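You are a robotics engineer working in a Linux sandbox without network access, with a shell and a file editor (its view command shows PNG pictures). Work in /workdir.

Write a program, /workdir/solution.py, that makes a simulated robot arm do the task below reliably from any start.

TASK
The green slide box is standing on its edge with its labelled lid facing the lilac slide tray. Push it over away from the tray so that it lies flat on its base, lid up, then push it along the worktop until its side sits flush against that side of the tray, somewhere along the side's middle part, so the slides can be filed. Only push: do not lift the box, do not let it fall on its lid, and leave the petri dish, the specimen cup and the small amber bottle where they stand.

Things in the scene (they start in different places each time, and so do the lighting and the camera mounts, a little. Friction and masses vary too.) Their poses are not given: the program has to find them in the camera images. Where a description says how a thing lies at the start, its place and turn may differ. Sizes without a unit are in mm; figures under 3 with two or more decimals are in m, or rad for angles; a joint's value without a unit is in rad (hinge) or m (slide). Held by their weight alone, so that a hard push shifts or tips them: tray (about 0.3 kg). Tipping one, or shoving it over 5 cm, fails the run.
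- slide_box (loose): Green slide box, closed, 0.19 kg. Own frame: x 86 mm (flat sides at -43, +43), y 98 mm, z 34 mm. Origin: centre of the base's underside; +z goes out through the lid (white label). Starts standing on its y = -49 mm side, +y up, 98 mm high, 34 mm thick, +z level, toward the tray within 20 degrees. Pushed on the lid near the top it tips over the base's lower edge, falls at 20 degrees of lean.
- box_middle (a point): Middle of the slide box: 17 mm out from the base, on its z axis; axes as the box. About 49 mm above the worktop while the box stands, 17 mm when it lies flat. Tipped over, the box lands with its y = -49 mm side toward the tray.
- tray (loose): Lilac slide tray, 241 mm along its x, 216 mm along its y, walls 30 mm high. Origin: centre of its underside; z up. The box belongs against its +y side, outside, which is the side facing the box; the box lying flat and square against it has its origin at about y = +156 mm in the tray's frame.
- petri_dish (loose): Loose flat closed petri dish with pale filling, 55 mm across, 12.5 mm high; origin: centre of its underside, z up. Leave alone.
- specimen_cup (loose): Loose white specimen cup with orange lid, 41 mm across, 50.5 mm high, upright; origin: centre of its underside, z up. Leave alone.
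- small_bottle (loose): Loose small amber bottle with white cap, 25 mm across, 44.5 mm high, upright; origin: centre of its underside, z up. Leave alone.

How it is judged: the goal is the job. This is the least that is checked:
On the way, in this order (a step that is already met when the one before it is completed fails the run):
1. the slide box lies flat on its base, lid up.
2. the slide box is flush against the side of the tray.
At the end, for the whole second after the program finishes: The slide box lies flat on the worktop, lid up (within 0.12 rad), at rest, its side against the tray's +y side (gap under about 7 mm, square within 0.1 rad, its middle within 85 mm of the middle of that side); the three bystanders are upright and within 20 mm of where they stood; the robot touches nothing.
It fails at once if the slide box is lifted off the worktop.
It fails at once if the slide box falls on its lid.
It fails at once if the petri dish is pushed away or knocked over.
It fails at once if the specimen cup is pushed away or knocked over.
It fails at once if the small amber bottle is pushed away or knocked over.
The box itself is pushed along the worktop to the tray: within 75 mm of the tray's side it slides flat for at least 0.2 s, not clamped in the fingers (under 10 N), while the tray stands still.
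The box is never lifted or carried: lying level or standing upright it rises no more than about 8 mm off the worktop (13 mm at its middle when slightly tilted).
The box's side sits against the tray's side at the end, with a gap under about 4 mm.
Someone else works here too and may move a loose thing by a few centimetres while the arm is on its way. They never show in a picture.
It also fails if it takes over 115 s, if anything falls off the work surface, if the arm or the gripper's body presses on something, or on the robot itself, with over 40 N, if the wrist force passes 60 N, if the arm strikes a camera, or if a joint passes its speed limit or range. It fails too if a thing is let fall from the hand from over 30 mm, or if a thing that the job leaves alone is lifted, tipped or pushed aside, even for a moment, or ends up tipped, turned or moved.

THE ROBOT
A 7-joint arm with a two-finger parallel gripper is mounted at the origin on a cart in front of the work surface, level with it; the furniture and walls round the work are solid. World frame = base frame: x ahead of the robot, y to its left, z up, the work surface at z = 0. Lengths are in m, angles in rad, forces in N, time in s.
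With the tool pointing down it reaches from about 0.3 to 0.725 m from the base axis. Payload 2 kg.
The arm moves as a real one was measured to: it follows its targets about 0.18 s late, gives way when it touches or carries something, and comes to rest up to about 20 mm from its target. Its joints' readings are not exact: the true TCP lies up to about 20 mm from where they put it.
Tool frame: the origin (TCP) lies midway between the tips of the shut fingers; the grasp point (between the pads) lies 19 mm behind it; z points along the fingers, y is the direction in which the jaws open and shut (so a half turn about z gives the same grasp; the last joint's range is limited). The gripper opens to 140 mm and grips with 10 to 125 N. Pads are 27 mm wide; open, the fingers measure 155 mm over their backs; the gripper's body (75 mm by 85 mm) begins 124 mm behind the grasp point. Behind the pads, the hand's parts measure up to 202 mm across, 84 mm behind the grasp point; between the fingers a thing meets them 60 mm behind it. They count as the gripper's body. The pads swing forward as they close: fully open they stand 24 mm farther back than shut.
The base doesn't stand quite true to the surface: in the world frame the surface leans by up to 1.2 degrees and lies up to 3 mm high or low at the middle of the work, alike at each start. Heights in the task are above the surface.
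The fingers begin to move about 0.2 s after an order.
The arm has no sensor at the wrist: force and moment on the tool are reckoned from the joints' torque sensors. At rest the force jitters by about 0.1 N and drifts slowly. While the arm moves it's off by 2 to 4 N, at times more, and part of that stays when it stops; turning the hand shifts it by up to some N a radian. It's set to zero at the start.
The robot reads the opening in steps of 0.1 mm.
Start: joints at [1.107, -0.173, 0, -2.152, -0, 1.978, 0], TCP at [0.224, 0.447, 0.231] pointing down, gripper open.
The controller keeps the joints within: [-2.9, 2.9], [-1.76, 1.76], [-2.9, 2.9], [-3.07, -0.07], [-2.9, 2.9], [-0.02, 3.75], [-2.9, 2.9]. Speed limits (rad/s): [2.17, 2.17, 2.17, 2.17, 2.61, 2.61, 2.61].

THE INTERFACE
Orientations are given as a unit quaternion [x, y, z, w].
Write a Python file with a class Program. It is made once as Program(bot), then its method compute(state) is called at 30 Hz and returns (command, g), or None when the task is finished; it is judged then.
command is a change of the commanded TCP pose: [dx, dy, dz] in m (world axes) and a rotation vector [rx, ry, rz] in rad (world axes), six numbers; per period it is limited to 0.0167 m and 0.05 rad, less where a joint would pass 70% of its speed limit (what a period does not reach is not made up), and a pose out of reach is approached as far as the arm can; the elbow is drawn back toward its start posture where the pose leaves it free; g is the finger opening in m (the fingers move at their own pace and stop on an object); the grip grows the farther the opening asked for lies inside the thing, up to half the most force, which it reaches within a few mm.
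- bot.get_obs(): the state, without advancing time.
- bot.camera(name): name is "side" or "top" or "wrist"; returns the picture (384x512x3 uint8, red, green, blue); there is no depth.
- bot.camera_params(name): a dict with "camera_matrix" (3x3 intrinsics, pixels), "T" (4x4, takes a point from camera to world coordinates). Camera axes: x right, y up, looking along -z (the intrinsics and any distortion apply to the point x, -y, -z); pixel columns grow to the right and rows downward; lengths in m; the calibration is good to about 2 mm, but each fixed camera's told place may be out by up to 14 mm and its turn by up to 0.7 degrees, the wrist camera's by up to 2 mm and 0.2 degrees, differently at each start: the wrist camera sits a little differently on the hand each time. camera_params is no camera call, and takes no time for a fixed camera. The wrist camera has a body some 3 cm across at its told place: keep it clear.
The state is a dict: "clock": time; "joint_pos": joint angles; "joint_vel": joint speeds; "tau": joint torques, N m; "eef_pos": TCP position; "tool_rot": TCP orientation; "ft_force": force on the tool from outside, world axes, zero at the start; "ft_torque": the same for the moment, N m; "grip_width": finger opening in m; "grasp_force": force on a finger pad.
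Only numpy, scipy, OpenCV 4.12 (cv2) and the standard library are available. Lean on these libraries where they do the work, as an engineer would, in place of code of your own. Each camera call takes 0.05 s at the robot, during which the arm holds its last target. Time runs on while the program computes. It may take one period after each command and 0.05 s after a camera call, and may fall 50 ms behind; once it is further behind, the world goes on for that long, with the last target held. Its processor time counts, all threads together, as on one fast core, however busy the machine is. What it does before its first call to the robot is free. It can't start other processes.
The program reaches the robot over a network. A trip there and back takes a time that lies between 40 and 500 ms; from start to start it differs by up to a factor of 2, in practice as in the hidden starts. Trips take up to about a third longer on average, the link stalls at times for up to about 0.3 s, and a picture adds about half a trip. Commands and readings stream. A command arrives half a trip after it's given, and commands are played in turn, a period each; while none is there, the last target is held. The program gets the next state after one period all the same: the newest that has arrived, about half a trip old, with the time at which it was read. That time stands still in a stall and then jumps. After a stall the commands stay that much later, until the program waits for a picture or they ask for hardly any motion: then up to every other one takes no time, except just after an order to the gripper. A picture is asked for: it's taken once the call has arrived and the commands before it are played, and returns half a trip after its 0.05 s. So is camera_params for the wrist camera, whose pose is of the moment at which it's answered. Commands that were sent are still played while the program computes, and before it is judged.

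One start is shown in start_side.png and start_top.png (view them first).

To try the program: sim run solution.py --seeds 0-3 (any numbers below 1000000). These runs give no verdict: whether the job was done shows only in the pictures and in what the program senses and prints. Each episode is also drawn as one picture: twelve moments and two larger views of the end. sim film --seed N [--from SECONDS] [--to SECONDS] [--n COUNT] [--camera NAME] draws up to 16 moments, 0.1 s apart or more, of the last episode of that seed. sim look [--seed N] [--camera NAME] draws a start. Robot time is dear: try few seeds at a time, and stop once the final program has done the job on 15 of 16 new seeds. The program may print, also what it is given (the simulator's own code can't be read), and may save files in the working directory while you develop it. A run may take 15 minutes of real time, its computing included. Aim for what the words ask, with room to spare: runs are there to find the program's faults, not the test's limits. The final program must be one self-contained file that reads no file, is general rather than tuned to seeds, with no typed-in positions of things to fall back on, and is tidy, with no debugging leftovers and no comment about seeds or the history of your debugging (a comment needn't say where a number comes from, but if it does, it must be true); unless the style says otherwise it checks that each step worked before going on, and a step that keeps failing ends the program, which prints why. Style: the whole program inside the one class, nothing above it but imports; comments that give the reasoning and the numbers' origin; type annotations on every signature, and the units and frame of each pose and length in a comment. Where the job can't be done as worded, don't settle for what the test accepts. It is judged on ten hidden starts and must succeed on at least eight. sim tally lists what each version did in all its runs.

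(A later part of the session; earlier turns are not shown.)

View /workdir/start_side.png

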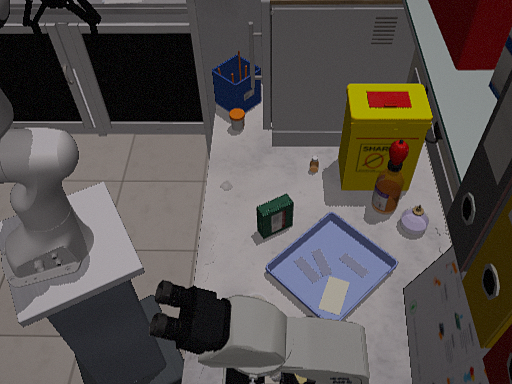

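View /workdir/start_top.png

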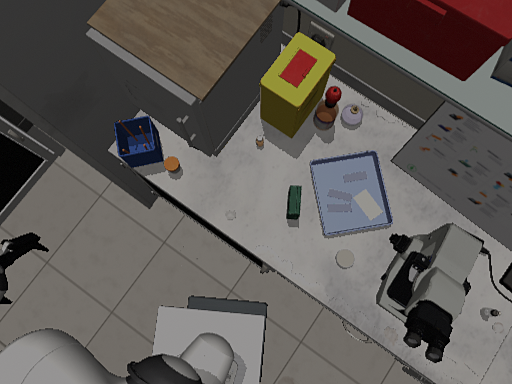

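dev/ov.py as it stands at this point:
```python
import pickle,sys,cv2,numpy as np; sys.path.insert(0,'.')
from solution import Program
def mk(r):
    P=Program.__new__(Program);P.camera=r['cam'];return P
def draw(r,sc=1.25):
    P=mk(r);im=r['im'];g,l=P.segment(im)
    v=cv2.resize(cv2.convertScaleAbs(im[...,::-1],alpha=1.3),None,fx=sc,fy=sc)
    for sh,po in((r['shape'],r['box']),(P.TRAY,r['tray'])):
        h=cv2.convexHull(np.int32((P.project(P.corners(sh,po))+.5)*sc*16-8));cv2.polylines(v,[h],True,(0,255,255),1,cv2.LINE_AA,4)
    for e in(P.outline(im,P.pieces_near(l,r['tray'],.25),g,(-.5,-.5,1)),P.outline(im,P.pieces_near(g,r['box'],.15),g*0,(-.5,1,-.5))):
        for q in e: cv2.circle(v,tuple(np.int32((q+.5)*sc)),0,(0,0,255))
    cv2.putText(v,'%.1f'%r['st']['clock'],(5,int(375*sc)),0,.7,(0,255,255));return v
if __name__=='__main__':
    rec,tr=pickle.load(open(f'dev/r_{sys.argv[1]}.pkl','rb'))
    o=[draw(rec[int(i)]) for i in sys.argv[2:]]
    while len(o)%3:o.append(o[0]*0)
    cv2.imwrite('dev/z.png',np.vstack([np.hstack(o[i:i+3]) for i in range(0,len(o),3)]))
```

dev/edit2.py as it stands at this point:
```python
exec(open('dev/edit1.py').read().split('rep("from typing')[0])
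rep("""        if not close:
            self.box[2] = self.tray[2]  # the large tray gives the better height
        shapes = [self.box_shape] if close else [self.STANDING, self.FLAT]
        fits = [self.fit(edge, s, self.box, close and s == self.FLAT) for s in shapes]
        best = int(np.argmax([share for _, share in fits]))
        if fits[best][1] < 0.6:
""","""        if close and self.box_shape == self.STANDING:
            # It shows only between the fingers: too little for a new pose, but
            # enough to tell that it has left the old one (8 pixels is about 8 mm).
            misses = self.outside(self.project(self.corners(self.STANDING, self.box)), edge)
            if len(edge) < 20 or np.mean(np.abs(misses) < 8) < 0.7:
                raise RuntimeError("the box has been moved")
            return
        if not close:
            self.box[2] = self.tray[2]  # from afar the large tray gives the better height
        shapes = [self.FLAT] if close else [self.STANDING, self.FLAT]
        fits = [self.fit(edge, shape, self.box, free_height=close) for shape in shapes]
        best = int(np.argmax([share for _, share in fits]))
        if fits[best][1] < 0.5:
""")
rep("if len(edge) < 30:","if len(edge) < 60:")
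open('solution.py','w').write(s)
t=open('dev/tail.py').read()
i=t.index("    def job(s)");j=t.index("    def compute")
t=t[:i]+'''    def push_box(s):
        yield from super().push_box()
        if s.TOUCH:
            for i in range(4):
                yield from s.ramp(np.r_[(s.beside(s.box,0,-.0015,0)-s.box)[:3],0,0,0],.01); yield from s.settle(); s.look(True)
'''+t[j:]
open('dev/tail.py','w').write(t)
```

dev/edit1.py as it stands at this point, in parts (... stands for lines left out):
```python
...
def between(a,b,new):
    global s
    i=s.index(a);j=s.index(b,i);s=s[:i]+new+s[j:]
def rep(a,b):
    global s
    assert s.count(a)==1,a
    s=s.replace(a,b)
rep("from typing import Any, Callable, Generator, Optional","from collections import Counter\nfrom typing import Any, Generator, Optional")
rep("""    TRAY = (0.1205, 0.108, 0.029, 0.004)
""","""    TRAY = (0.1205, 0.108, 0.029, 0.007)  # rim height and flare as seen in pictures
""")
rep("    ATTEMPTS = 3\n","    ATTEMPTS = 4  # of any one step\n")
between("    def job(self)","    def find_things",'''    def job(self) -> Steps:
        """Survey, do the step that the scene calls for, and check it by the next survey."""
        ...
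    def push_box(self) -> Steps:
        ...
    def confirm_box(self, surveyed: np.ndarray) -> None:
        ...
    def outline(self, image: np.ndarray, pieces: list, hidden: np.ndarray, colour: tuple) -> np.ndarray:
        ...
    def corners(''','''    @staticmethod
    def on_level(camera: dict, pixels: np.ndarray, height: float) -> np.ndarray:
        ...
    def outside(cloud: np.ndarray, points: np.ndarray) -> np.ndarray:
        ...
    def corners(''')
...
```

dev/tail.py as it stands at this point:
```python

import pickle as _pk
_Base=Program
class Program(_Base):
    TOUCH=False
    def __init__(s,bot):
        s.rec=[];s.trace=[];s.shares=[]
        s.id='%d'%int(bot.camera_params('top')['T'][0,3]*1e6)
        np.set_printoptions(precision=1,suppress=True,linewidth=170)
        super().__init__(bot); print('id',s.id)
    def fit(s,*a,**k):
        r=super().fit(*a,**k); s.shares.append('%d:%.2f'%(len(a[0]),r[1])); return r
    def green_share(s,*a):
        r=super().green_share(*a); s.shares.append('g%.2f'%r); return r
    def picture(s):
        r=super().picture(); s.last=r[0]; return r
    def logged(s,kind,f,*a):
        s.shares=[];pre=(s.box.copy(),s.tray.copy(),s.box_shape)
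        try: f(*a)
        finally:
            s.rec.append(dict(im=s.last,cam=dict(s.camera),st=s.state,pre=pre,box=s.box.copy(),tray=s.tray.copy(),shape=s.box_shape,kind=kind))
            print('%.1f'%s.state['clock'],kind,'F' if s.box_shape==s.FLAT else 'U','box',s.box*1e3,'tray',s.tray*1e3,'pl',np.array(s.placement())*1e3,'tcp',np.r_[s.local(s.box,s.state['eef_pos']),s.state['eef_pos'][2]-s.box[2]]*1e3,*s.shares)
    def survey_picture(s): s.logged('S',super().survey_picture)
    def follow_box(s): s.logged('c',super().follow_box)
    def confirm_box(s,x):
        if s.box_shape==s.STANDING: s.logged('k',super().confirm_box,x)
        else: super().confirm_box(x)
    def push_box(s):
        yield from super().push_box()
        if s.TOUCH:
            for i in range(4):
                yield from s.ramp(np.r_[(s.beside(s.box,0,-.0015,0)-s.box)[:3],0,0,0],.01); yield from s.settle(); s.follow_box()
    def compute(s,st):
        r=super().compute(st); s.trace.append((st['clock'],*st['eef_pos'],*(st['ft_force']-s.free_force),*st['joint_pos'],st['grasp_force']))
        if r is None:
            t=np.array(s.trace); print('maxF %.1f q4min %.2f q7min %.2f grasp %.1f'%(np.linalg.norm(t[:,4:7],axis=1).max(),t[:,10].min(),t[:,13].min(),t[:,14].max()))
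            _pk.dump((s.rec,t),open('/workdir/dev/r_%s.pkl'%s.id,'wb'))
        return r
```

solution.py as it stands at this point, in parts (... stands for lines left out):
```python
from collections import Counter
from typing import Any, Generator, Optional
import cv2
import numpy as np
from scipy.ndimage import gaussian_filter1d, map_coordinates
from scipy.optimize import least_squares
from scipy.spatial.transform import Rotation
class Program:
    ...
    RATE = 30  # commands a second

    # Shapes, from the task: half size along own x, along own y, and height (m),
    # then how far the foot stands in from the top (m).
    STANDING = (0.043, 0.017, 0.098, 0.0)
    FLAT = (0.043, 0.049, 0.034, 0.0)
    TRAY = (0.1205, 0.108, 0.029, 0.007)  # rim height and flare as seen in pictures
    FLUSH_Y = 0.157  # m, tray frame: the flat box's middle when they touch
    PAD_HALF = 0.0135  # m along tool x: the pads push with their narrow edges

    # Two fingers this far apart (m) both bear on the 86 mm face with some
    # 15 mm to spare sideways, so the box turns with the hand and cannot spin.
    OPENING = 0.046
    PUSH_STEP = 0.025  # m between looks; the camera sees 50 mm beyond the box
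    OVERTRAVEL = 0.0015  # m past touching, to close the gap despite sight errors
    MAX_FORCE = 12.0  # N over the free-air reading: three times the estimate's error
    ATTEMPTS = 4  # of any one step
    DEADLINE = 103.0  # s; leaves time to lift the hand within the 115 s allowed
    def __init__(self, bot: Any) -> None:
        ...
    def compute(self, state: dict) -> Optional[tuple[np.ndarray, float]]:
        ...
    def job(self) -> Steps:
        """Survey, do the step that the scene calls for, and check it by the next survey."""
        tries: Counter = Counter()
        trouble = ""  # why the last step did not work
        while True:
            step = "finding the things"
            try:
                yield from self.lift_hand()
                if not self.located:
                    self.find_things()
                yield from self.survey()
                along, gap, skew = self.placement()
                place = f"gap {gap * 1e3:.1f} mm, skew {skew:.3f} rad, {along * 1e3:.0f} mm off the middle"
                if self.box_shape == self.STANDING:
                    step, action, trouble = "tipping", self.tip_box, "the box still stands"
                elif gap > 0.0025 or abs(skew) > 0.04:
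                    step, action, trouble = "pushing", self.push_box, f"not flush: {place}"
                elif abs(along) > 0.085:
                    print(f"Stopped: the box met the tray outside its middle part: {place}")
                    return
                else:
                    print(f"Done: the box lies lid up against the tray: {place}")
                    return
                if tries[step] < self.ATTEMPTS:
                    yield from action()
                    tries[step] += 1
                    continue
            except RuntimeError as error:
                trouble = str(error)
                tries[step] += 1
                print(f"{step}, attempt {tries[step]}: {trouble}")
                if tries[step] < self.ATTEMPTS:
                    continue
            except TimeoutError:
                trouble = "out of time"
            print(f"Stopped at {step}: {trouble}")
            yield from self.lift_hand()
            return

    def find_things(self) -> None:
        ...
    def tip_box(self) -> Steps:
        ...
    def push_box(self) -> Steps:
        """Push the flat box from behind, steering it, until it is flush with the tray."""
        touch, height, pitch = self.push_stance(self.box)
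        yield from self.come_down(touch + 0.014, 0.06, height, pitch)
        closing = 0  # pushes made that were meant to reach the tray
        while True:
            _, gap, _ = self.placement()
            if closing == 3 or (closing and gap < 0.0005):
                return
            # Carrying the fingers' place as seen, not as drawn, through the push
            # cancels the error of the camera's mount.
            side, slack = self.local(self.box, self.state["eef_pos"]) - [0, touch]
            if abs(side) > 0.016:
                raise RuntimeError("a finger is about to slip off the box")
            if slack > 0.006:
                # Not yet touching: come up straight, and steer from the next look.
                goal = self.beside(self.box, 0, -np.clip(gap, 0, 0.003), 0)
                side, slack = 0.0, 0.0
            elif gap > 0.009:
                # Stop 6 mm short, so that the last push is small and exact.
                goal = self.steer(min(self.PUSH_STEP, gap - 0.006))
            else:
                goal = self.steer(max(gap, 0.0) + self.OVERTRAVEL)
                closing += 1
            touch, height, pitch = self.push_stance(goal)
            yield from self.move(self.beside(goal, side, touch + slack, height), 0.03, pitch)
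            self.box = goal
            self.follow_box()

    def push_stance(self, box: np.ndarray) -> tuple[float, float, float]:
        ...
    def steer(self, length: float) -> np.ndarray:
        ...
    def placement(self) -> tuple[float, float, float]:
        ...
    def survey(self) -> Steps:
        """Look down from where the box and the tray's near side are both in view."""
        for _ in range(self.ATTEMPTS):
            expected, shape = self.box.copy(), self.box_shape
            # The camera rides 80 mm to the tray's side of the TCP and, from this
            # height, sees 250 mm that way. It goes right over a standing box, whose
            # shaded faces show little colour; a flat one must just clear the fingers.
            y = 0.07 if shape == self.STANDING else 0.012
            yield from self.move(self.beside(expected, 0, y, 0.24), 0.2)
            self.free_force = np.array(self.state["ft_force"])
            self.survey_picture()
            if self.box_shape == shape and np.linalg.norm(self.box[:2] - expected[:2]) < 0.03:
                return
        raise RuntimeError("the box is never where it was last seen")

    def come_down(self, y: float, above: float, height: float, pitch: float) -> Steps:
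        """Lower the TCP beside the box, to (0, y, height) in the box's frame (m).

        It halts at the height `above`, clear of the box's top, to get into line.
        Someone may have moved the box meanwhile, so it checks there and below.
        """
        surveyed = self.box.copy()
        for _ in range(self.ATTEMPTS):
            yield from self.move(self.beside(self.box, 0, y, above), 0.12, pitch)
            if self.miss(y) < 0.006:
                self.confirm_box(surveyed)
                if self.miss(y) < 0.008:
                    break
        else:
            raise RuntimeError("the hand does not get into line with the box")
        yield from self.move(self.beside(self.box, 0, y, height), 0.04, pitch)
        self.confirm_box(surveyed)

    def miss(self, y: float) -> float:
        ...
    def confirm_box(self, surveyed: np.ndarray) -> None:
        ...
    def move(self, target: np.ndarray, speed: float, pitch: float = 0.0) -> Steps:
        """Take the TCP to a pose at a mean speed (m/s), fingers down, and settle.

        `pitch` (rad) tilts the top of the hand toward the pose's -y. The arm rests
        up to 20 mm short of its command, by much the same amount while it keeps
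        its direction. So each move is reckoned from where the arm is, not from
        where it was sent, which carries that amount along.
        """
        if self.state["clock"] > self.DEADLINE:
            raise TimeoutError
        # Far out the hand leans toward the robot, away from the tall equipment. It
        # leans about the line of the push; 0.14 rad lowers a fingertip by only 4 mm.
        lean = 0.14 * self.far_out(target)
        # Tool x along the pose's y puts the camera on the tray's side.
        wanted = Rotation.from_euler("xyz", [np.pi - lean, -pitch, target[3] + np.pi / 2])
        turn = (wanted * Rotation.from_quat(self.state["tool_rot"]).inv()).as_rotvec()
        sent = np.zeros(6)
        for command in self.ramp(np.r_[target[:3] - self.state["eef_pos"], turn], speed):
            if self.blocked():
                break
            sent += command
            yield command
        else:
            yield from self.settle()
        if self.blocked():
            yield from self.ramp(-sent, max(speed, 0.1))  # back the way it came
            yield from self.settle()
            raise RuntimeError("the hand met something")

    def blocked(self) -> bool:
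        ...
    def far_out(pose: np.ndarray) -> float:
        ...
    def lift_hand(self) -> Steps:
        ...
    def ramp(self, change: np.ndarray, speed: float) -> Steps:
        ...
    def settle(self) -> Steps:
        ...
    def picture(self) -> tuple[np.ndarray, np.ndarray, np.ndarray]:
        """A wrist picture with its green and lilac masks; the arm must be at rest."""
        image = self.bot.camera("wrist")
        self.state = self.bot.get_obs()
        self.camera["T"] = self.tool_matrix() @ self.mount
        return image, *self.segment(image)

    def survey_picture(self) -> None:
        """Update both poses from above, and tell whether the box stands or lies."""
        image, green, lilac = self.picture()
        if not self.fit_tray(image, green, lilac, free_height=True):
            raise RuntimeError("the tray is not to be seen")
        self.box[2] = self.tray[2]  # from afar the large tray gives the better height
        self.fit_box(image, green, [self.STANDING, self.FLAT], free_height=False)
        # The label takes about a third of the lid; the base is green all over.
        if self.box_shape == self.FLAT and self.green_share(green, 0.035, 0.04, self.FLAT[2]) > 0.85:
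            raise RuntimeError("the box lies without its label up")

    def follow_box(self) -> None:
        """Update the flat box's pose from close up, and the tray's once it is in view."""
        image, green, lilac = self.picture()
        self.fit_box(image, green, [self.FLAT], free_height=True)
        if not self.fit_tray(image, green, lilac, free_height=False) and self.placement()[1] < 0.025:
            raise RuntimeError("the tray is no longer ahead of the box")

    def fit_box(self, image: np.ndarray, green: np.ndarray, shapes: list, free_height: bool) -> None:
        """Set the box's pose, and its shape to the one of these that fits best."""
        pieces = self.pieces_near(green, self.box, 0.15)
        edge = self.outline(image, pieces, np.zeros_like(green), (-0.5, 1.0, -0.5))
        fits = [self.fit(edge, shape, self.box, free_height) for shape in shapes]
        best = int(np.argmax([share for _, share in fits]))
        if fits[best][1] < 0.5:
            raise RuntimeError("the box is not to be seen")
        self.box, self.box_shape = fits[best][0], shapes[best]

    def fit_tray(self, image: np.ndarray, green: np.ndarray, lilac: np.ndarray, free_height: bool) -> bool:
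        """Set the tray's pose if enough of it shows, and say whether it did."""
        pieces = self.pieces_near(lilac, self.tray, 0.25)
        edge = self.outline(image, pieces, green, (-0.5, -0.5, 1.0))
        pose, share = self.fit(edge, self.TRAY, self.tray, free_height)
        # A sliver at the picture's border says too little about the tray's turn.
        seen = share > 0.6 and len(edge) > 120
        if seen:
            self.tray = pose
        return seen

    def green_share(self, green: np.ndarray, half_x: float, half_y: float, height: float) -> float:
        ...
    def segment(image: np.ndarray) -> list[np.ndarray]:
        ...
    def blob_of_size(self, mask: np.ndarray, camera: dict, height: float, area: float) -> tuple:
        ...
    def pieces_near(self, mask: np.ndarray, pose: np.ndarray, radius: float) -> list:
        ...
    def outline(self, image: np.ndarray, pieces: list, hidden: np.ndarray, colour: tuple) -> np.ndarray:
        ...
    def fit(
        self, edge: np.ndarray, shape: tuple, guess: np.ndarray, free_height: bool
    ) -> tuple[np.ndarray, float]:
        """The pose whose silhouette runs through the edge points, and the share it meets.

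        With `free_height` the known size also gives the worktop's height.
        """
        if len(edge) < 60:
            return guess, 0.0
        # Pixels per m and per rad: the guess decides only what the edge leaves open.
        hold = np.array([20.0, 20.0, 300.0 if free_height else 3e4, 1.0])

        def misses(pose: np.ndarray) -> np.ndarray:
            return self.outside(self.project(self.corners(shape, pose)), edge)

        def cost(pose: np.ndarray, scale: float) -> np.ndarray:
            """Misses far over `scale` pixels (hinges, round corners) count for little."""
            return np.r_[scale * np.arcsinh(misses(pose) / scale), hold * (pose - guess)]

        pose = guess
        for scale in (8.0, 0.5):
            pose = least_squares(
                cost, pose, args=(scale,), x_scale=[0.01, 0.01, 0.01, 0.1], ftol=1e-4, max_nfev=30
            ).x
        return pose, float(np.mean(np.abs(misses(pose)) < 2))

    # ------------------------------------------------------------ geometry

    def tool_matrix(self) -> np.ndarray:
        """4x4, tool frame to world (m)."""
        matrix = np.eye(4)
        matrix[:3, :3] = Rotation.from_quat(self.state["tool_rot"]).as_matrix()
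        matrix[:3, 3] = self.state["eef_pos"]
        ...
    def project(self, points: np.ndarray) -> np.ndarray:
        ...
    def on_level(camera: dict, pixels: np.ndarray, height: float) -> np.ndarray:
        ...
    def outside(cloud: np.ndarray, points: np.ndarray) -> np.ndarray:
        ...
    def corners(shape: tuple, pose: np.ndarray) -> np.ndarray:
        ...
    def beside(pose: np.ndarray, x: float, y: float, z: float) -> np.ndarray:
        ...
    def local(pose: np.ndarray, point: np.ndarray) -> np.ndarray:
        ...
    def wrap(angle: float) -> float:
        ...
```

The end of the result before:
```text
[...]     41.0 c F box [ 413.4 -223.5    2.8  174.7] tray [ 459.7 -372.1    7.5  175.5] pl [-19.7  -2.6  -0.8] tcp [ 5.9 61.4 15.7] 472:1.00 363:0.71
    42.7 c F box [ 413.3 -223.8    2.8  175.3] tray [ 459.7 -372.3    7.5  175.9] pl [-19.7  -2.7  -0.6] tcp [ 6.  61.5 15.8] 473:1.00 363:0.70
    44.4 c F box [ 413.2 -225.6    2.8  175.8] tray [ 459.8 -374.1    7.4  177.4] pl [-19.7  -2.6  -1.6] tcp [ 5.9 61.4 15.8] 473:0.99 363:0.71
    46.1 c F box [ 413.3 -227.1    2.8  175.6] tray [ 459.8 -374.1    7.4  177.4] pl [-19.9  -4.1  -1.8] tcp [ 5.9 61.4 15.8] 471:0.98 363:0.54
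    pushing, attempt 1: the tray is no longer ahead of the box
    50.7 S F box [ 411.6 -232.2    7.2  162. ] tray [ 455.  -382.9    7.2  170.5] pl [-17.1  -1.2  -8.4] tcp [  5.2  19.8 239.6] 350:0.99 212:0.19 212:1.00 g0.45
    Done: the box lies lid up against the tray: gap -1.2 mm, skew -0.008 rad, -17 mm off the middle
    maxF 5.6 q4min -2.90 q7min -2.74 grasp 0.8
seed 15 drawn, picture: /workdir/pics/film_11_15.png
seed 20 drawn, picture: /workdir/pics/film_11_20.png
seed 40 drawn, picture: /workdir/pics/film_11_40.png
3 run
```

```bash
cd /workdir; cat > dev/chk2.py <<'E'
import sys,glob; sys.path.insert(0,'dev')
from ov import *
np.set_printoptions(precision=2,suppress=True,linewidth=170)
for f in('198577','215593','237883'):
    rec,tr=pickle.load(open(f'dev/r_{f}.pkl','rb'))
    i=tr[:,13].argmin();print(tr[i]);i=tr[:,10].argmin();print(tr[i])
    for r in rec[-9:-1]:
        p=mk(r);im=r['im'];g,l=p.segment(im);p.box=r['box'];o=[]
        e=p.outline(im,p.pieces_near(l,r['pre'][1],.25),g,(-.5,-.5,1))
        for z,free in((r['pre'][1][2],False),(r['box'][2],False),(r['box'][2],True)):
            t=r['pre'][1].copy();t[2]=z;p.tray,sh=p.fit(e,p.TRAY,t,free);o.append((np.r_[np.array(p.placement())*1e3,(p.tray[2]-p.box[2])*1e3,sh]))
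        print(*o)
E
python3 dev/chk2.py; python3 dev/ov.py 237883 3 5 7 9 11 15
```

View /workdir/dev/z.png

View /workdir/pics/film_11_40.png

```text
[28.76  0.59 -0.07  0.02 -1.25  1.1  -0.63 -0.35  0.34  0.11 -2.12  0.47  2.45 -2.2   0.22]
[ 2.84  0.42  0.13  0.23  2.66 -0.73 -0.74  0.74 -0.43 -0.38 -2.37 -0.21  2.01 -0.83  0.  ]
[ 7.15 35.82 -1.36  4.13  0.88] [ 4.06 36.84 -1.29 -0.    0.88] [ 3.65 37.16 -1.27 -1.28  0.89]
[ 2.05 12.18 -0.89  3.9   0.8 ] [ 2.24 12.83 -1.03  0.01  0.86] [ 3.11 12.55 -1.    1.7   0.92]
[ -0.2    4.48 -13.45   3.87   0.78] [ -0.06   4.99 -13.64   0.02   0.85] [  0.82   4.76 -13.6    1.7    0.92]
[ -2.08  -2.11 -14.58   4.07   0.69] [ -0.29  -1.71 -14.77   0.03   0.73] [ -1.1   -1.9  -14.77   1.93   0.91]
[ -2.05  -2.09 -15.23   4.03   0.69] [ -0.29  -1.7  -15.42   0.03   0.73] [ -1.09  -1.89 -15.42   1.93   0.91]
[ -2.15  -2.18 -12.38   4.02   0.69] [ -0.38  -1.8  -12.59   0.03   0.73] [ -1.21  -1.98 -12.58   1.97   0.91]
[-2.65 -2.62 -2.42  3.83  0.69] [-1.   -2.26 -2.62  0.03  0.74] [-1.73 -2.43 -2.61  1.81  0.91]
[-2.75 -2.66  1.34  3.93  0.69] [-1.04 -2.29  1.13  0.02  0.73] [-1.86 -2.47  1.14  1.94  0.91]
[12.12  0.5  -0.12  0.08  0.05 -1.59  1.34 -0.12 -0.01 -0.16 -2.42  0.14  2.49 -2.43  0.  ]
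[24.77  0.4   0.06  0.02 -0.14 -0.33 -0.07  0.1  -0.11  0.04 -2.71  0.05  2.58 -1.98  0.  ]
[-21.96  60.82  89.12   3.43   0.  ] [-21.96  60.82  89.12   0.     0.  ] [-21.96  60.82  89.12   0.     0.  ]
[-13.55  31.36   4.17   2.99   0.86] [-14.45  32.12   4.19   0.     0.87] [-13.91  31.73   4.16   1.54   0.88]
[-15.15   7.   -29.25   2.79   0.92] [-16.34   7.43 -29.41   0.02   0.85] [-15.24   7.12 -29.33   1.99   0.93]
[-17.18  -2.62   1.6    2.95   0.91] [-16.15  -2.3    1.55   0.02   0.74] [-17.07  -2.53   1.51   2.17   0.91]
[-17.16  -2.61   1.69   2.92   0.91] [-16.14  -2.29   1.65   0.02   0.74] [-17.08  -2.53   1.63   2.19   0.91]
[-17.16  -2.61   2.21   2.86   0.91] [-16.17  -2.3    2.17   0.02   0.73] [-17.09  -2.54   2.13   2.19   0.91]
[-17.09  -2.59   1.17   2.78   0.91] [-16.13  -2.29   1.13   0.02   0.74] [-17.03  -2.52   1.09   2.15   0.92]
[-17.08  -2.59   1.08   2.74   0.91] [-16.12  -2.29   1.03   0.02   0.74] [-17.02  -2.52   0.98   2.14   0.91]
[12.86  0.44 -0.24  0.08 -2.42 -0.37 -0.62 -0.16 -0.02 -0.39 -2.41  0.14  2.44 -2.74  0.  ]
[26.36  0.34 -0.07  0.02  0.88  0.25  0.03 -0.24 -0.28  0.06 -2.9   0.03  2.62 -2.32  0.  ]
[-27.39  54.87 111.78   4.27   0.91] [-24.98  56.6  111.75  -0.     0.91] [-24.56  56.91 111.74  -0.77   0.91]
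[-15.67  28.65   0.42   4.23   0.81] [-17.01  29.82   0.49   0.01   0.89] [-17.08  29.46   0.48   1.31   0.88]
[-16.85   3.23 -28.44   4.13   0.78] [-18.8    3.87 -28.43   0.02   0.85] [-18.25   3.66 -28.38   1.4    0.92]
[-19.73  -1.18   0.2    4.54   0.71] [-17.42  -0.63   0.12   0.03   0.75] [-18.26  -0.85   0.08   1.83   0.91]
[-19.73  -2.59  -0.77   4.65   0.71] [-17.33  -2.06  -0.84   0.02   0.75] [-18.27  -2.28  -0.9    1.96   0.91]
[-19.74  -2.66  -0.59   4.67   0.7 ] [-17.33  -2.14  -0.66   0.02   0.74] [-18.31  -2.36  -0.71   2.02   0.91]
[-19.69  -2.6   -1.57   4.65   0.71] [-17.28  -2.08  -1.63   0.02   0.75] [-18.29  -2.31  -1.69   2.06   0.91]
[-18.31  -2.59  -2.12   4.62   0.54] [-17.27  -2.07  -2.08   0.02   0.75] [-18.27  -2.3   -2.12   2.05   0.91]
```

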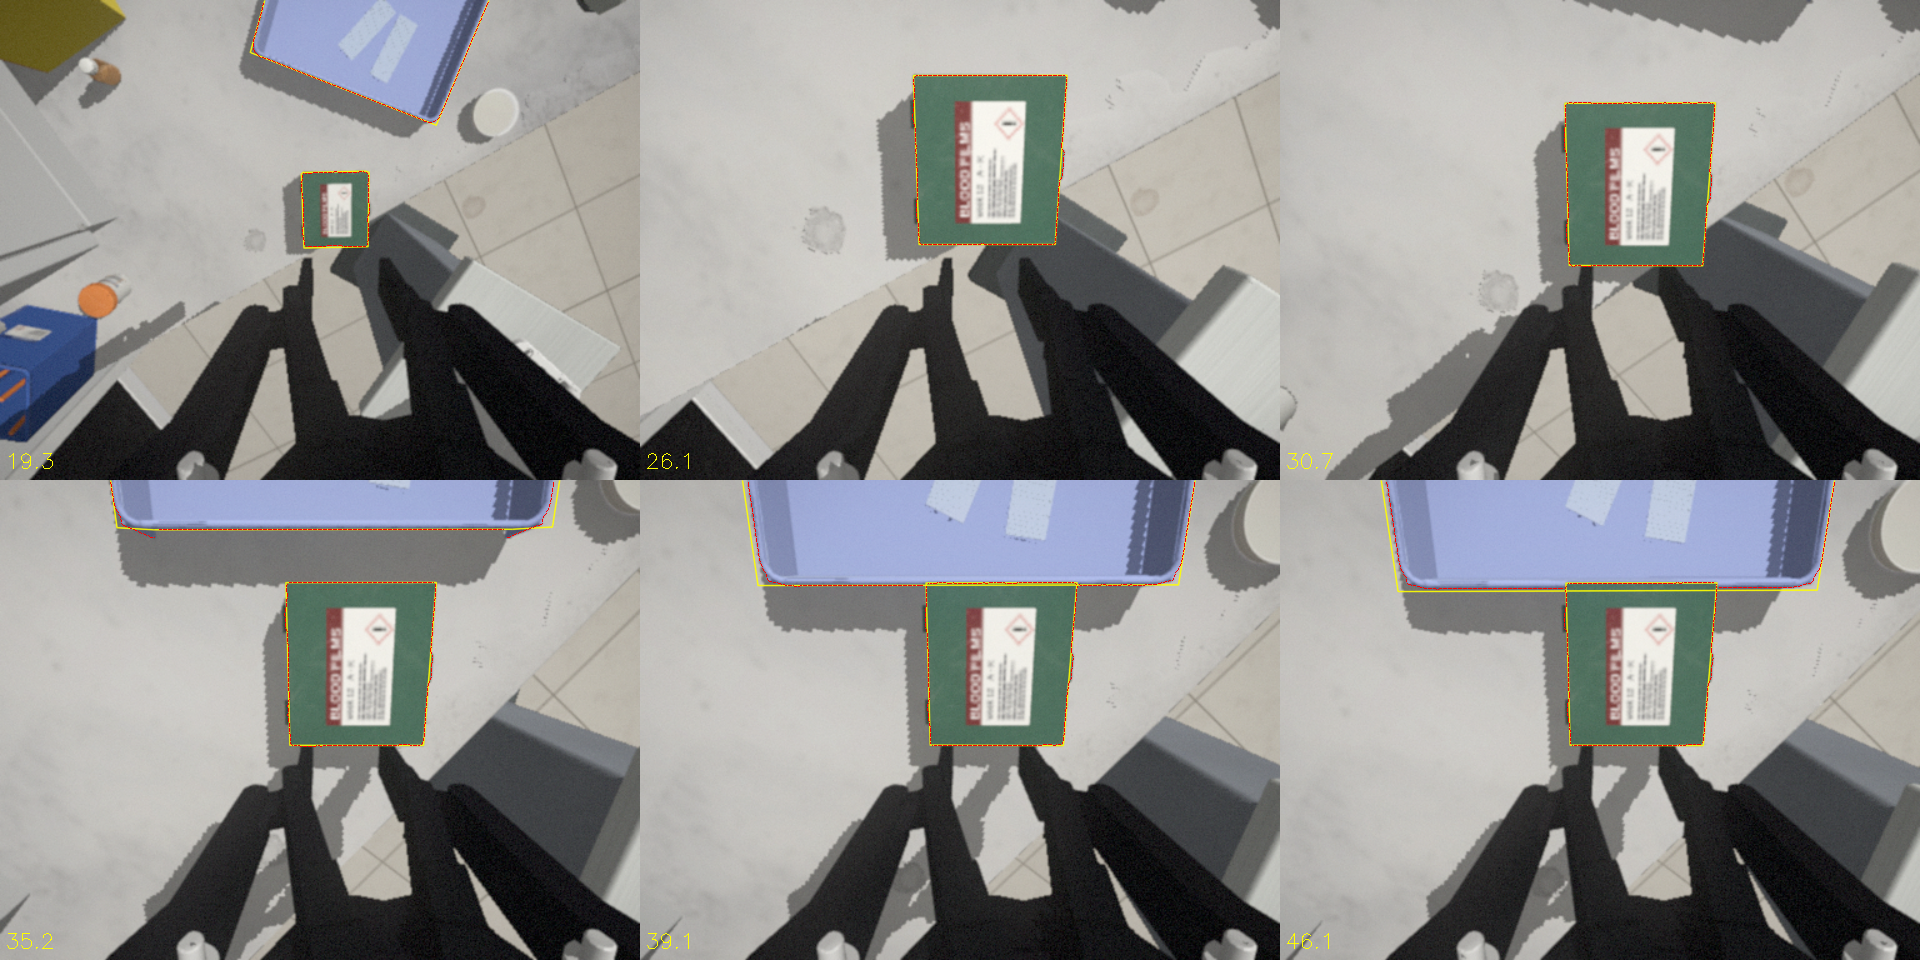

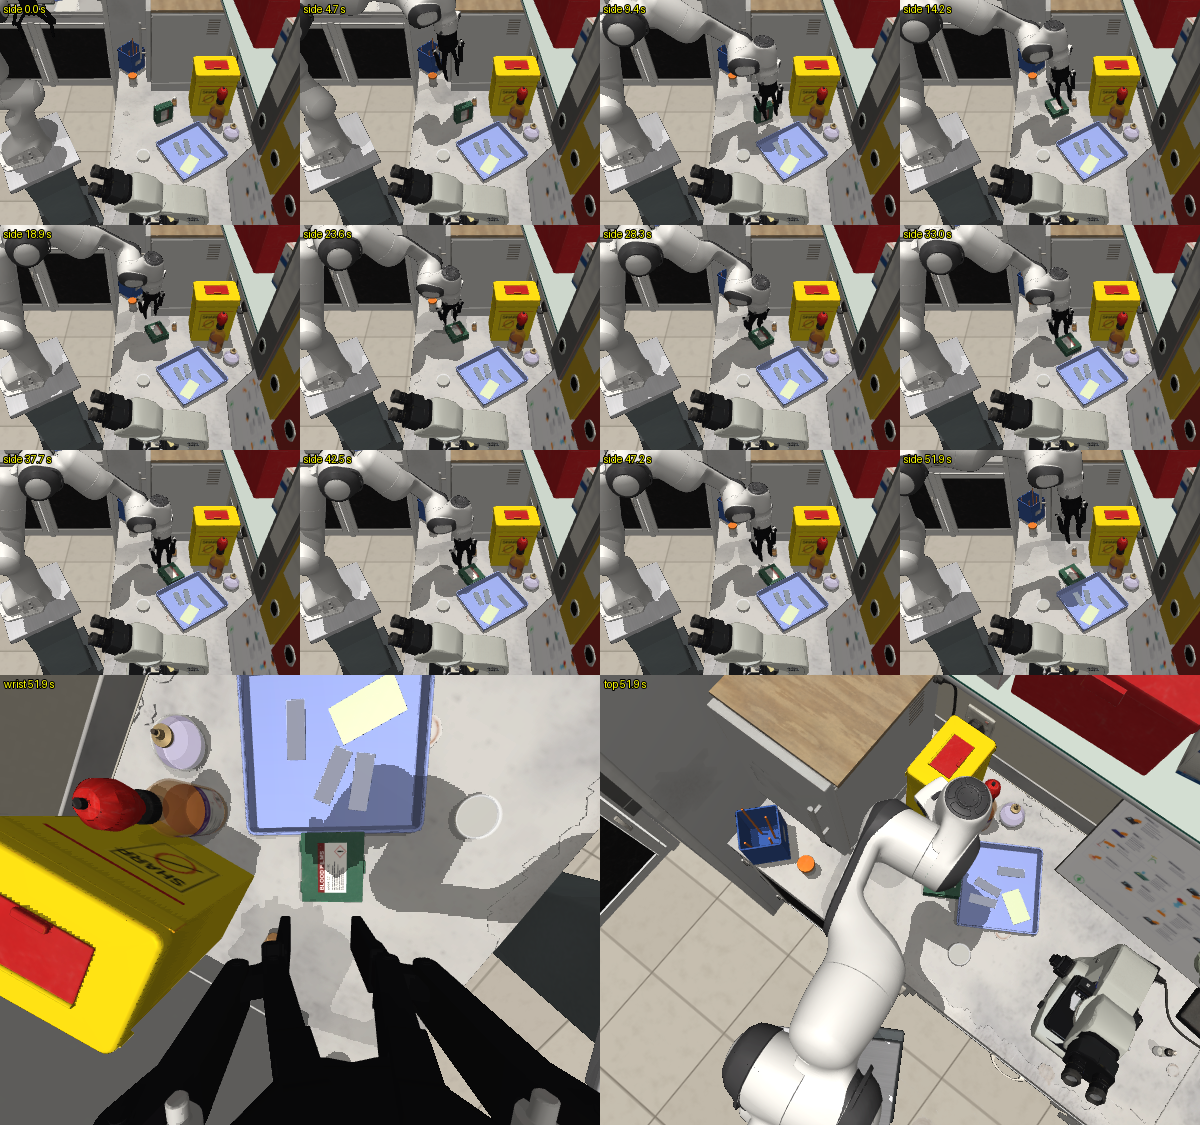

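```bash
cd /workdir; cat > dev/edit4.py <<'E'
exec(open('dev/edit1.py').read().split('rep("from typing')[0])
rep("    FLUSH_Y = 0.157  # m, tray frame: the flat box's middle when they touch","    # The flat box's y in the tray's frame when they touch (m): the task says about\n    # 0.156, and with the shapes above the camera reads this to within a mm.\n    FLUSH_Y = 0.155")
rep("elif gap > 0.0025 or","elif gap > 0.003 or")
rep("(closing and gap < 0.0005)","(closing and gap < 0.0007)")
between("        for _ in range(self.ATTEMPTS):\n            expected","    def come_down",'''        nearer = 0.0  # m toward the tray, should it prove to be out of view
        for _ in range(self.ATTEMPTS):
            expected, shape = self.box.copy(), self.box_shape
            # The camera rides 80 mm to the tray's side of the TCP and, from this
            # height, sees 250 mm that way. It goes right over a standing box, whose
            # shaded faces show little colour; a flat one must just clear the fingers.
            y = 0.07 if shape == self.STANDING else 0.012
            yield from self.move(self.beside(expected, 0, y - nearer, 0.24), 0.2)
            self.free_force = np.array(self.state["ft_force"])
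            if not self.survey_picture():
                nearer += 0.025
            elif self.box_shape == shape and np.linalg.norm(self.box[:2] - expected[:2]) < 0.03:
                return
        raise RuntimeError("no steady view of both the box and the tray")

''')
between("    def survey_picture","    def fit_box",'''    def survey_picture(self) -> bool:
        """Update both poses and the box's shape from above; False if the tray is not in view."""
        image, green, lilac = self.picture()
        if not self.fit_tray(image, green, lilac):
            return False
        self.box[2] = self.tray[2]  # from afar the large tray gives the better height
        self.fit_box(image, green, [self.STANDING, self.FLAT], free_height=False)
        # The label takes about half of the lid's middle.
        if self.box_shape == self.FLAT and self.green_share(green, 0.035, 0.04, self.FLAT[2]) > 0.85:
            raise RuntimeError("the box lies without its label up")
        return True

    def follow_box(self) -> None:
        """Update the flat box's pose from close up, and the tray's once it is in view."""
        image, green, lilac = self.picture()
        self.fit_box(image, green, [self.FLAT], free_height=True)
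        if not self.fit_tray(image, green, lilac) and self.placement()[1] < 0.025:
            raise RuntimeError("the tray is no longer ahead of the box")

''')
rep("lilac: np.ndarray, free_height: bool) -> bool:","lilac: np.ndarray) -> bool:")
rep("self.fit(edge, self.TRAY, self.tray, free_height)","self.fit(edge, self.TRAY, self.tray, free_height=True)")
rep("""        # Tool x along the pose's y puts the camera on the tray's side.
        wanted = Rotation.from_euler("xyz", [np.pi - lean, -pitch, target[3] + np.pi / 2])
""","""        # The last joint nears its stop when the pose is turned 1.1 rad from its
        # bearing. That happens only in tipping, where a little skew does no harm.
        bearing = np.arctan2(target[1], target[0])
        yaw = bearing + min(self.wrap(target[3] - bearing), 1.1)
        # Tool x along the pose's y puts the camera on the tray's side.
        wanted = Rotation.from_euler("xyz", [np.pi - lean, -pitch, yaw + np.pi / 2])
""")
open('solution.py','w').write(s)
t=open('dev/tail.py').read()
t=t.replace("try: f(*a)","try: return f(*a)").replace("def survey_picture(s): s.logged","def survey_picture(s): return s.logged")
open('dev/tail.py','w').write(t)
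E
python3 dev/edit4.py
cat > dev/stress.py <<'E'
import sys; sys.path.insert(0,'dev')
from ov import *
np.set_printoptions(precision=1,suppress=True,linewidth=170)
rng=np.random.default_rng(0)
def rep(r,db,dt,gain=1):
    p=Program.__new__(Program);p.camera=dict(r['cam']);p.state=r['st'];p.mount=np.linalg.inv(p.tool_matrix())@r['cam']['T']
    p.box,p.tray,p.box_shape=r['pre'][0]+db,r['pre'][1]+dt,r['pre'][2]
    im=r['im'] if gain==1 else np.clip(r['im']*gain+rng.normal(size=r['im'].shape)*3,0,255).astype('u1')
    class B: camera=staticmethod(lambda n:im);get_obs=staticmethod(lambda:r['st'])
    p.bot=B;t0=p.tray.copy();p.err=''
    try:(p.survey_picture if r['kind']=='S' else p.follow_box)()
    except RuntimeError as e:p.err=str(e)
    p.seen=not np.allclose(t0,p.tray);return p
n=bad=0
for f in sys.argv[1:]:
    for k,r in enumerate(pickle.load(open(f'dev/r_{f}.pkl','rb'))[0]):
        if r['kind']=='k':continue
        a=rep(r,0,0)
        for i in range(6):
            def d():
                t=rng.uniform(0,6.3);return np.r_[.05*np.cos(t),.05*np.sin(t),rng.uniform(-.01,.01)*(r['kind']=='S'),rng.uniform(-.25,.25)]
            b=rep(r,d(),d(),rng.choice([1,.6,1.3]));n+=1
            eb=(b.box-a.box)*1e3;et=np.r_[a.local(a.tray,b.tray),b.tray[2:]-a.tray[2:]]*1e3
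            if (b.err and a.seen) or 'box is not' in b.err or b.box_shape!=a.box_shape or abs(eb[:3]).max()>3 or abs(eb[3])>30 or (a.seen and(not b.seen or abs(et[1])>2 or abs(et[0])>6 or abs(et[3])>15)):
                bad+=1;print(f,k,r['kind'],'gap %.0f'%(a.placement()[1]*1e3),b.err,eb,et,a.seen,b.seen)
print(n,bad)
E
python3 dev/stress.py 198577 215593 237883
```

```text
198577 7 c gap 114  [   2.2   -2.9  -23.3 1572.9] [-37.6  32.9   0.   27.7] False False
198577 14 c gap 0  [ 0.1 -0.  -0.2 -0.3] [   -1.5   -10.4    21.2 -1570.5] True True
198577 17 c gap -0  [-0. -0. -0.  0.] [   -1.6   -10.5    21.2 -1570.8] True True
215593 8 c gap 83  [   0.9   -7.1  -26.3 1571. ] [ 50.   -1.    0.  -83.1] False False
215593 14 c gap -1 the tray is no longer ahead of the box [ 0.   0.  -0.6  0.1] [  41.4   29.     0.7 -241.9] True False
215593 14 c gap -1 the tray is no longer ahead of the box [-0.   0.  -0.2 -1.6] [  38.6   32.9    0.7 -160.8] True False
215593 15 c gap -1  [-0. -0. -0. -0.] [  -1.7  -10.2   21.3 1570.8] True True
215593 16 c gap -1  [-0.  0. -0.  0.] [  -1.7  -10.2   21.3 1570.8] True True
215593 16 c gap -1  [  11.6    0.2   24.  1569.8] [-0.   0.  -0.  -0.3] True True
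237883 0 S gap 33  [ 1.3  0.1  0.4 33.3] [ 0.   0.1  0.4 -0.3] True True
237883 8 c gap 57  [-0.1 -0.  -0.2 -0.7] [-50.9   0.4   0.9   0.8] True True
237883 13 c gap -0 the tray is no longer ahead of the box [-0.   0.  -0.   0.6] [-27.1  41.5   2.7 216.7] True False
237883 14 c gap -0 the tray is no longer ahead of the box [-0. -0. -0.  0.] [  39.    35.2    2.6 -214. ] True False
288 13
```

```bash
cd /workdir; cat > dev/edit5.py <<'E'
exec(open('dev/edit1.py').read().split('rep("from typing')[0])
between("        def misses(pose","    # ------------------------------------------------------------ geometry",'''        # The nearly square shapes would also fit a quarter turn on, hence a limit (m, rad).
        limit = np.array([0.15, 0.15, 0.04, 0.6])

        def misses(shift: np.ndarray) -> np.ndarray:
            """The edge points' distances (pixels) from the silhouette at guess + shift."""
            return self.outside(self.project(self.corners(shape, guess + shift)), edge)

        def cost(shift: np.ndarray, scale: float) -> np.ndarray:
            """Misses far over `scale` pixels (hinges, round corners) count for little."""
            return np.r_[scale * np.arcsinh(misses(shift) / scale), hold * shift]

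        shift = np.zeros(4)
        for scale in (8.0, 0.5):  # first capture, then sharpen
            shift = least_squares(
                cost, shift, args=(scale,), bounds=(-limit, limit),
                x_scale=[0.01, 0.01, 0.01, 0.1], ftol=1e-4, max_nfev=40,
            ).x
        return guess + shift, float(np.mean(np.abs(misses(shift)) < 2))

''')
rep("3e4, 1.0])\n\n","3e4, 1.0])\n")
open('solution.py','w').write(s)
E
python3 dev/edit5.py; python3 dev/stress.py 198577 215593 237883
```

```text
198577 17 c gap -0 the tray is no longer ahead of the box [-0. -0. -0.  0.] [  51.     3.9    2.  -248.8] True False
215593 15 c gap -1 the tray is no longer ahead of the box [-0. -0. -0. -0.] [-49.6  -3.1   0.7 186.6] True False
237883 0 S gap 33  [ 1.3  0.1  0.4 33.3] [ 0.   0.1  0.4 -0.3] True True
237883 8 c gap 57  [-0.   0.  -0.1  0.1] [-49.6   0.4   0.9   1.8] True True
237883 8 c gap 57  [-0.1 -0.  -0.2 -0.7] [-50.8   0.4   0.9   0.8] True True
288 5
```

```bash
cd /workdir; cat solution.py dev/tail.py > dev/d.py; sim run dev/d.py --seeds 100-103
```

```text
seed 100: ran (43.95 s, 0.52 s of it while the program computed)
  peaks (forces smoothed over 0.04 s; joint_speed as a share of its limit): {'wrist_N': 3.56, 'joint_speed': 0.4}
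  printed:
    id 200446
    5.8 S U box [ 499.2 -201.6    5.   290.7] tray [ 481.2 -409.4    5.    -6.9] pl [ 16.5  53.  297.6] tcp [-17.9  67.3 231.8] 283:0.99 165:1.00 165:0.39
    8.7 k U box [ 499.2 -201.6    5.   290.7] tray [ 481.2 -409.4    5.    -6.9] pl [ 16.5  53.  297.6] tcp [  1.5 -53.6 123.7] g1.00
    11.2 k U box [ 499.2 -201.6    5.   290.7] tray [ 481.2 -409.4    5.    -6.9] pl [ 16.5  53.  297.6] tcp [  3.7 -59.2  72.9] g0.99
    18.0 S F box [ 479.6 -137.1    6.5  293.2] tray [ 480.6 -409.8    6.5   -7.5] pl [ -3.  117.6 300.7] tcp [  0.   12.1 240.9] 268:0.99 204:0.20 204:0.94 g0.43
    22.1 c F box [ 478.5 -132.6    3.   298.6] tray [ 480.6 -409.8    6.5   -7.5] pl [ -4.1 122.1 306.1] tcp [ 1.7 75.7 65.2] 331:0.85 0:0.00
    24.4 c F box [ 478.9 -131.6    3.4  301.6] tray [ 480.6 -409.8    6.5   -7.5] pl [ -3.7 123.2 309.1] tcp [-1.5 79.3 17.5] 398:0.85 0:0.00
    26.0 c F box [ 478.4 -130.1    3.3  302.5] tray [ 480.6 -409.8    6.5   -7.5] pl [ -4.3 124.6 310. ] tcp [-2.8 67.9 17.9] 404:0.94 0:0.00
    28.1 c F box [ 481.  -144.2    2.1  162.1] tray [ 480.6 -409.8    6.5   -7.5] pl [ -1.6 110.6 169.6] tcp [ 0.3 60.4 19.6] 398:0.79 0:0.00
    30.1 c F box [ 483.6 -168.4    2.9   -0.9] tray [ 480.6 -409.8    6.5   -7.5] pl [ 1.2 86.3  6.6] tcp [ 0.7 60.4 18.6] 420:0.78 0:0.00
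    32.2 c F box [ 491.7 -195.     2.6  -25.1] tray [ 480.6 -409.8    6.5   -7.5] pl [  9.5  59.8 -17.6] tcp [ 0.9 62.  18.2] 399:0.94 0:0.00
    34.2 c F box [ 492.9 -224.3    3.5  -15.8] tray [ 484.8 -403.1    4.6    2.9] pl [  8.6  23.7 -18.6] tcp [ 1.  61.   8.8] 409:0.95 434:0.88
    36.1 c F box [ 487.6 -242.6    3.4  -26.2] tray [ 484.7 -403.5    4.9    4. ] pl [  3.5   5.9 -30.2] tcp [ 0.7 60.8 11.2] 402:0.95 446:0.92
    37.5 c F box [ 487.2 -252.1    3.8    2. ] tray [ 484.3 -406.8    4.9    2.2] pl [ 3.3 -0.3 -0.2] tcp [ 1.  60.5 13.5] 394:0.95 372:0.91
    42.5 S F box [ 485.2 -258.2    6.4   -1.2] tray [ 480.5 -413.6    6.4   -4.7] pl [4.  0.3 3.5] tcp [  1.5  17.3 241. ] 362:0.99 196:0.17 196:0.98 g0.44
    Done: the box lies lid up against the tray: gap 0.3 mm, skew 0.004 rad, 4 mm off the middle
    maxF 5.5 q4min -2.51 q7min -2.50 grasp 1.3
seed 101: ran (51.47 s, 0.44 s of it while the program computed)
  peaks (forces smoothed over 0.04 s; joint_speed as a share of its limit): {'wrist_N': 2.63, 'joint_speed': 0.36}
  printed:
    id 207354
    5.5 S U box [ 464.9 -140.8    7.3   95.4] tray [ 536.  -352.3    7.3  187.6] pl [-30.4  66.  -92.2] tcp [-19.2  78.1 229.7] 251:0.99 171:0.98 171:0.51
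    8.6 k U box [ 464.9 -140.8    7.3   95.4] tray [ 536.  -352.3    7.3  187.6] pl [-30.4  66.  -92.2] tcp [  2.4 -54.  127.2] g1.00
    11.7 k U box [ 464.9 -140.8    7.3   95.4] tray [ 536.  -352.3    7.3  187.6] pl [-30.4  66.  -92.2] tcp [  2.  -56.5  70.2] g0.96
    19.0 S F box [457.5 -70.1   8.6 123.2] tray [ 535.1 -352.6    8.6  188.6] pl [-23.3 137.  -65.4] tcp [ -0.1   6.5 240.5] 252:0.99 210:0.20 210:1.00 g0.47
    23.6 c F box [456.5 -64.7   3.5 130. ] tray [ 535.1 -352.6    8.6  188.6] pl [-23.3 142.5 -58.6] tcp [ 1.8 73.4 66.1] 401:0.93 0:0.00
    26.4 c F box [456.3 -63.6   4.  131.5] tray [ 535.1 -352.6    8.6  188.6] pl [-23.2 143.7 -57.1] tcp [-0.3 78.3 15.9] 506:0.90 0:0.00
    28.5 c F box [456.3 -63.6   4.2 131.7] tray [ 535.1 -352.6    8.6  188.6] pl [-23.3 143.6 -56.9] tcp [-1.2 65.4 15.9] 491:0.94 0:0.00
    31.0 c F box [465.5 -87.4   4.  302.4] tray [ 535.1 -352.6    8.6  188.6] pl [-18.7 118.6 113.8] tcp [-0.8 62.8 15.8] 489:0.96 0:0.00
    33.4 c F box [ 473.1 -111.9    3.1  281. ] tray [ 535.1 -352.6    8.6  188.6] pl [-15.8  93.1  92.4] tcp [-0.6 63.3 17.4] 492:0.93 0:0.00
    35.8 c F box [ 476.3 -133.     3.   262.7] tray [ 535.1 -352.6    8.6  188.6] pl [-16.6  71.8  74.1] tcp [-0.6 63.1 18.6] 490:0.94 0:0.00
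    38.3 c F box [ 490.3 -153.     3.6  251.1] tray [ 527.6 -348.1    8.6  197.6] pl [ 1.8 43.7 53.5] tcp [ 0.6 62.4 17.6] 485:0.96 373:0.89
    40.9 c F box [ 495.7 -178.1    3.7  200.3] tray [ 536.3 -346.7    5.9  198.6] pl [-6.5 18.4  1.7] tcp [ 0.9 61.1 15.7] 478:0.96 444:0.91
    42.9 c F box [ 492.9 -191.1    3.8  177.8] tray [ 536.4 -346.5    6.   199.8] pl [-11.8   5.9 -21.9] tcp [ 0.7 61.3 14.6] 482:0.96 443:0.92
    44.9 c F box [ 491.9 -199.3    3.7  203.5] tray [ 536.4 -348.     6.   202.8] pl [-13.7  -0.5   0.7] tcp [ 0.8 61.1 14.6] 477:0.96 364:0.90
    49.9 S F box [ 490.4 -204.7    7.1  195.4] tray [ 533.1 -354.8    7.2  196.3] pl [-12.7   0.5  -0.9] tcp [  2.1  15.6 240.5] 357:0.99 213:0.16 213:1.00 g0.48
    Done: the box lies lid up against the tray: gap 0.5 mm, skew -0.001 rad, -13 mm off the middle
    maxF 5.3 q4min -2.58 q7min -2.32 grasp 0.5
seed 102: ran (45.5 s, 0.72 s of it while the program computed)
  peaks (forces smoothed over 0.04 s; joint_speed as a share of its limit): {'wrist_N': 2.62, 'joint_speed': 0.36}
  printed:
    id 240244
    5.4 S U box [ 512.1 -207.6    4.3  131.4] tray [ 534.1 -407.9    4.3   84.9] pl [-5.  46.5 46.5] tcp [  3.2  92.  232.4] 254:0.99 176:1.00 176:0.51
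    8.8 k U box [ 512.1 -207.6    4.3  131.4] tray [ 534.1 -407.9    4.3   84.9] pl [-5.  46.5 46.5] tcp [  1.6 -52.7 123.9] g1.00
    11.4 k U box [ 512.1 -207.6    4.3  131.4] tray [ 534.1 -407.9    4.3   84.9] pl [-5.  46.5 46.5] tcp [  4.3 -59.1  72.6] g0.96
    18.2 S F box [ 502.  -137.8    6.2  140.7] tray [ 533.1 -409.3    6.3   86.1] pl [ -7.7 118.2  54.6] tcp [  0.8   9.6 240.5] 271:0.99 213:0.19 213:1.00 g0.48
    22.4 c F box [ 500.2 -132.8    0.1  145.4] tray [ 533.1 -409.3    6.3   86.1] pl [ -9.1 123.4  59.3] tcp [ 2.9 75.9 69. ] 428:0.96 0:0.00
    25.1 c F box [ 500.8 -131.7    1.2  146.9] tray [ 533.1 -409.3    6.3   86.1] pl [ -8.4 124.4  60.9] tcp [-0.3 81.7 16.9] 536:0.96 0:0.00
    26.9 c F box [ 500.5 -132.     1.   145.5] tray [ 533.1 -409.3    6.3   86.1] pl [ -8.7 124.2  59.4] tcp [-2.5 69.5 17.3] 505:0.96 0:0.00
    29.1 c F box [ 505.5 -154.4    0.7  126.3] tray [ 533.1 -409.3    6.3   86.1] pl [ -5.7 101.3  40.2] tcp [-2.  67.1 19.9] 493:0.95 0:0.00
    31.2 c F box [ 507.7 -174.2    0.7  114.8] tray [ 533.1 -409.3    6.3   86.1] pl [-5.1 81.4 28.8] tcp [-2.  66.8 20.1] 491:0.95 0:0.00
    33.4 c F box [ 518.9 -204.7    1.3  132.2] tray [ 525.8 -404.     6.2   93.6] pl [11.7 44.  38.6] tcp [-1.6 65.4 15.4] 490:0.96 208:0.96
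    35.5 c F box [ 522.2 -228.3    1.8   96.6] tray [ 535.9 -403.2    3.5   94.6] pl [ 3.  20.4  1.9] tcp [-1.8 63.  12.9] 484:0.96 432:0.89
    37.2 c F box [ 518.  -240.5    1.7   93.5] tray [ 535.9 -403.4    3.6   95.6] pl [-2.2  8.9 -2.1] tcp [-1.6 63.5 12.9] 481:0.96 463:0.93
    38.9 c F box [ 517.6 -253.5    1.5   93.9] tray [ 535.7 -406.9    3.6   93.5] pl [-3.7 -0.6  0.4] tcp [-2.  62.8 15.6] 473:0.95 361:0.91
    43.8 S F box [ 515.5 -259.4    5.2   88.1] tray [ 531.8 -414.1    5.2   87.5] pl [-2.8  0.5  0.5] tcp [  2.1  17.8 239.7] 355:0.99 212:0.19 212:1.00 g0.47
    Done: the box lies lid up against the tray: gap 0.5 mm, skew 0.001 rad, -3 mm off the middle
    maxF 4.2 q4min -2.46 q7min -2.41 grasp 0.5
seed 103: ran (50.58 s, 0.29 s of it while the program computed)
  peaks (forces smoothed over 0.04 s; joint_speed as a share of its limit): {'wrist_N': 2.25, 'joint_speed': 0.31}
  printed:
    id 214878
    5.4 S U box [ 408.6 -165.6    6.  -203. ] tray [ 471.5 -346.7    6.   120.5] pl [ -40.7   32.3 -323.5] tcp [-23.8  98.3 231.4] 279:0.99 138:0.64 138:0.61
    7.9 S U box [ 407.6 -166.5    5.8 -208.1] tray [ 471.1 -347.5    5.8  123.3] pl [ -40.7   32.4 -331.4] tcp [ -0.3  71.6 239.7] 313:0.99 149:0.66 149:0.54
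    11.2 k U box [ 407.6 -166.5    5.8 -208.1] tray [ 471.1 -347.5    5.8  123.3] pl [ -40.7   32.4 -331.4] tcp [  4.  -54.5 129.3] g0.98
    14.3 k U box [ 407.6 -166.5    5.8 -208.1] tray [ 471.1 -347.5    5.8  123.3] pl [ -40.7   32.4 -331.4] tcp [  0.4 -55.3  69.4] g0.95
    21.6 S F box [ 422.8  -93.9    7.  -185.7] tray [ 470.5 -347.6    7.1  123. ] pl [ -16.2  102.6 -308.8] tcp [  1.6   6.6 242.4] 303:0.98 199:0.21 199:0.97 g0.42
    26.6 c F box [ 422.6  -87.8    1.9 -175.4] tray [ 470.5 -347.6    7.1  123. ] pl [ -15.7  108.7 -298.5] tcp [ 2.4 73.5 66.2] 370:0.99 53:0.00
    29.5 c F box [ 422.3  -86.7    2.4 -170.3] tray [ 470.5 -347.6    7.1  123. ] pl [ -15.8  109.8 -293.4] tcp [ 0.4 77.2 13.9] 489:0.95 0:0.00
    31.6 c F box [ 422.4  -86.8    2.5 -171.6] tray [ 470.5 -347.6    7.1  123. ] pl [ -15.7  109.7 -294.6] tcp [ 2.2 61.8 13.9] 453:0.98 30:0.00
    34.1 c F box [ 424.7 -113.     2.2   -5.5] tray [ 470.5 -347.6    7.1  123. ] pl [ -16.6   83.5 -128.5] tcp [ 2.7 60.7 11.3] 474:0.99 0:0.00
    36.5 c F box [ 428.4 -139.9    2.   164.7] tray [ 476.2 -341.4    6.4  129.3] pl [-21.4  51.   35.4] tcp [ 2.9 61.2 12.3] 454:0.96 278:0.94
    39.2 c F box [ 428.8 -160.5    2.4  122.5] tray [ 471.8 -342.1    4.3  129.3] pl [-19.2  30.6  -6.8] tcp [ 2.6 60.9 16.1] 445:0.96 402:0.88
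    41.6 c F box [ 431.4 -182.1    2.4  124.2] tray [ 471.8 -342.2    4.4  131.7] pl [-19.    9.   -7.5] tcp [ 2.8 60.8 20.5] 373:0.96 458:0.93
    43.7 c F box [ 432.3 -191.9    2.2  129.8] tray [ 471.9 -342.7    4.3  132.3] pl [-19.3  -0.4  -2.5] tcp [ 2.7 60.8 16.3] 385:0.93 411:0.81
    49.1 S F box [ 431.8 -199.6    5.9  121.3] tray [ 469.  -349.7    5.9  126.6] pl [-17.9  -1.5  -5.3] tcp [  2.2  18.2 239.5] 379:1.00 150:0.30 150:0.93 g0.39
    Done: the box lies lid up against the tray: gap -1.5 mm, skew -0.005 rad, -18 mm off the middle
    maxF 3.4 q4min -2.63 q7min -2.07 grasp 0.4
seed 100 drawn, picture: /workdir/pics/film_15_100.png
seed 101 drawn, picture: /workdir/pics/film_15_101.png
seed 102 drawn, picture: /workdir/pics/film_15_102.png
seed 103 drawn, picture: /workdir/pics/film_15_103.png
4 run
```

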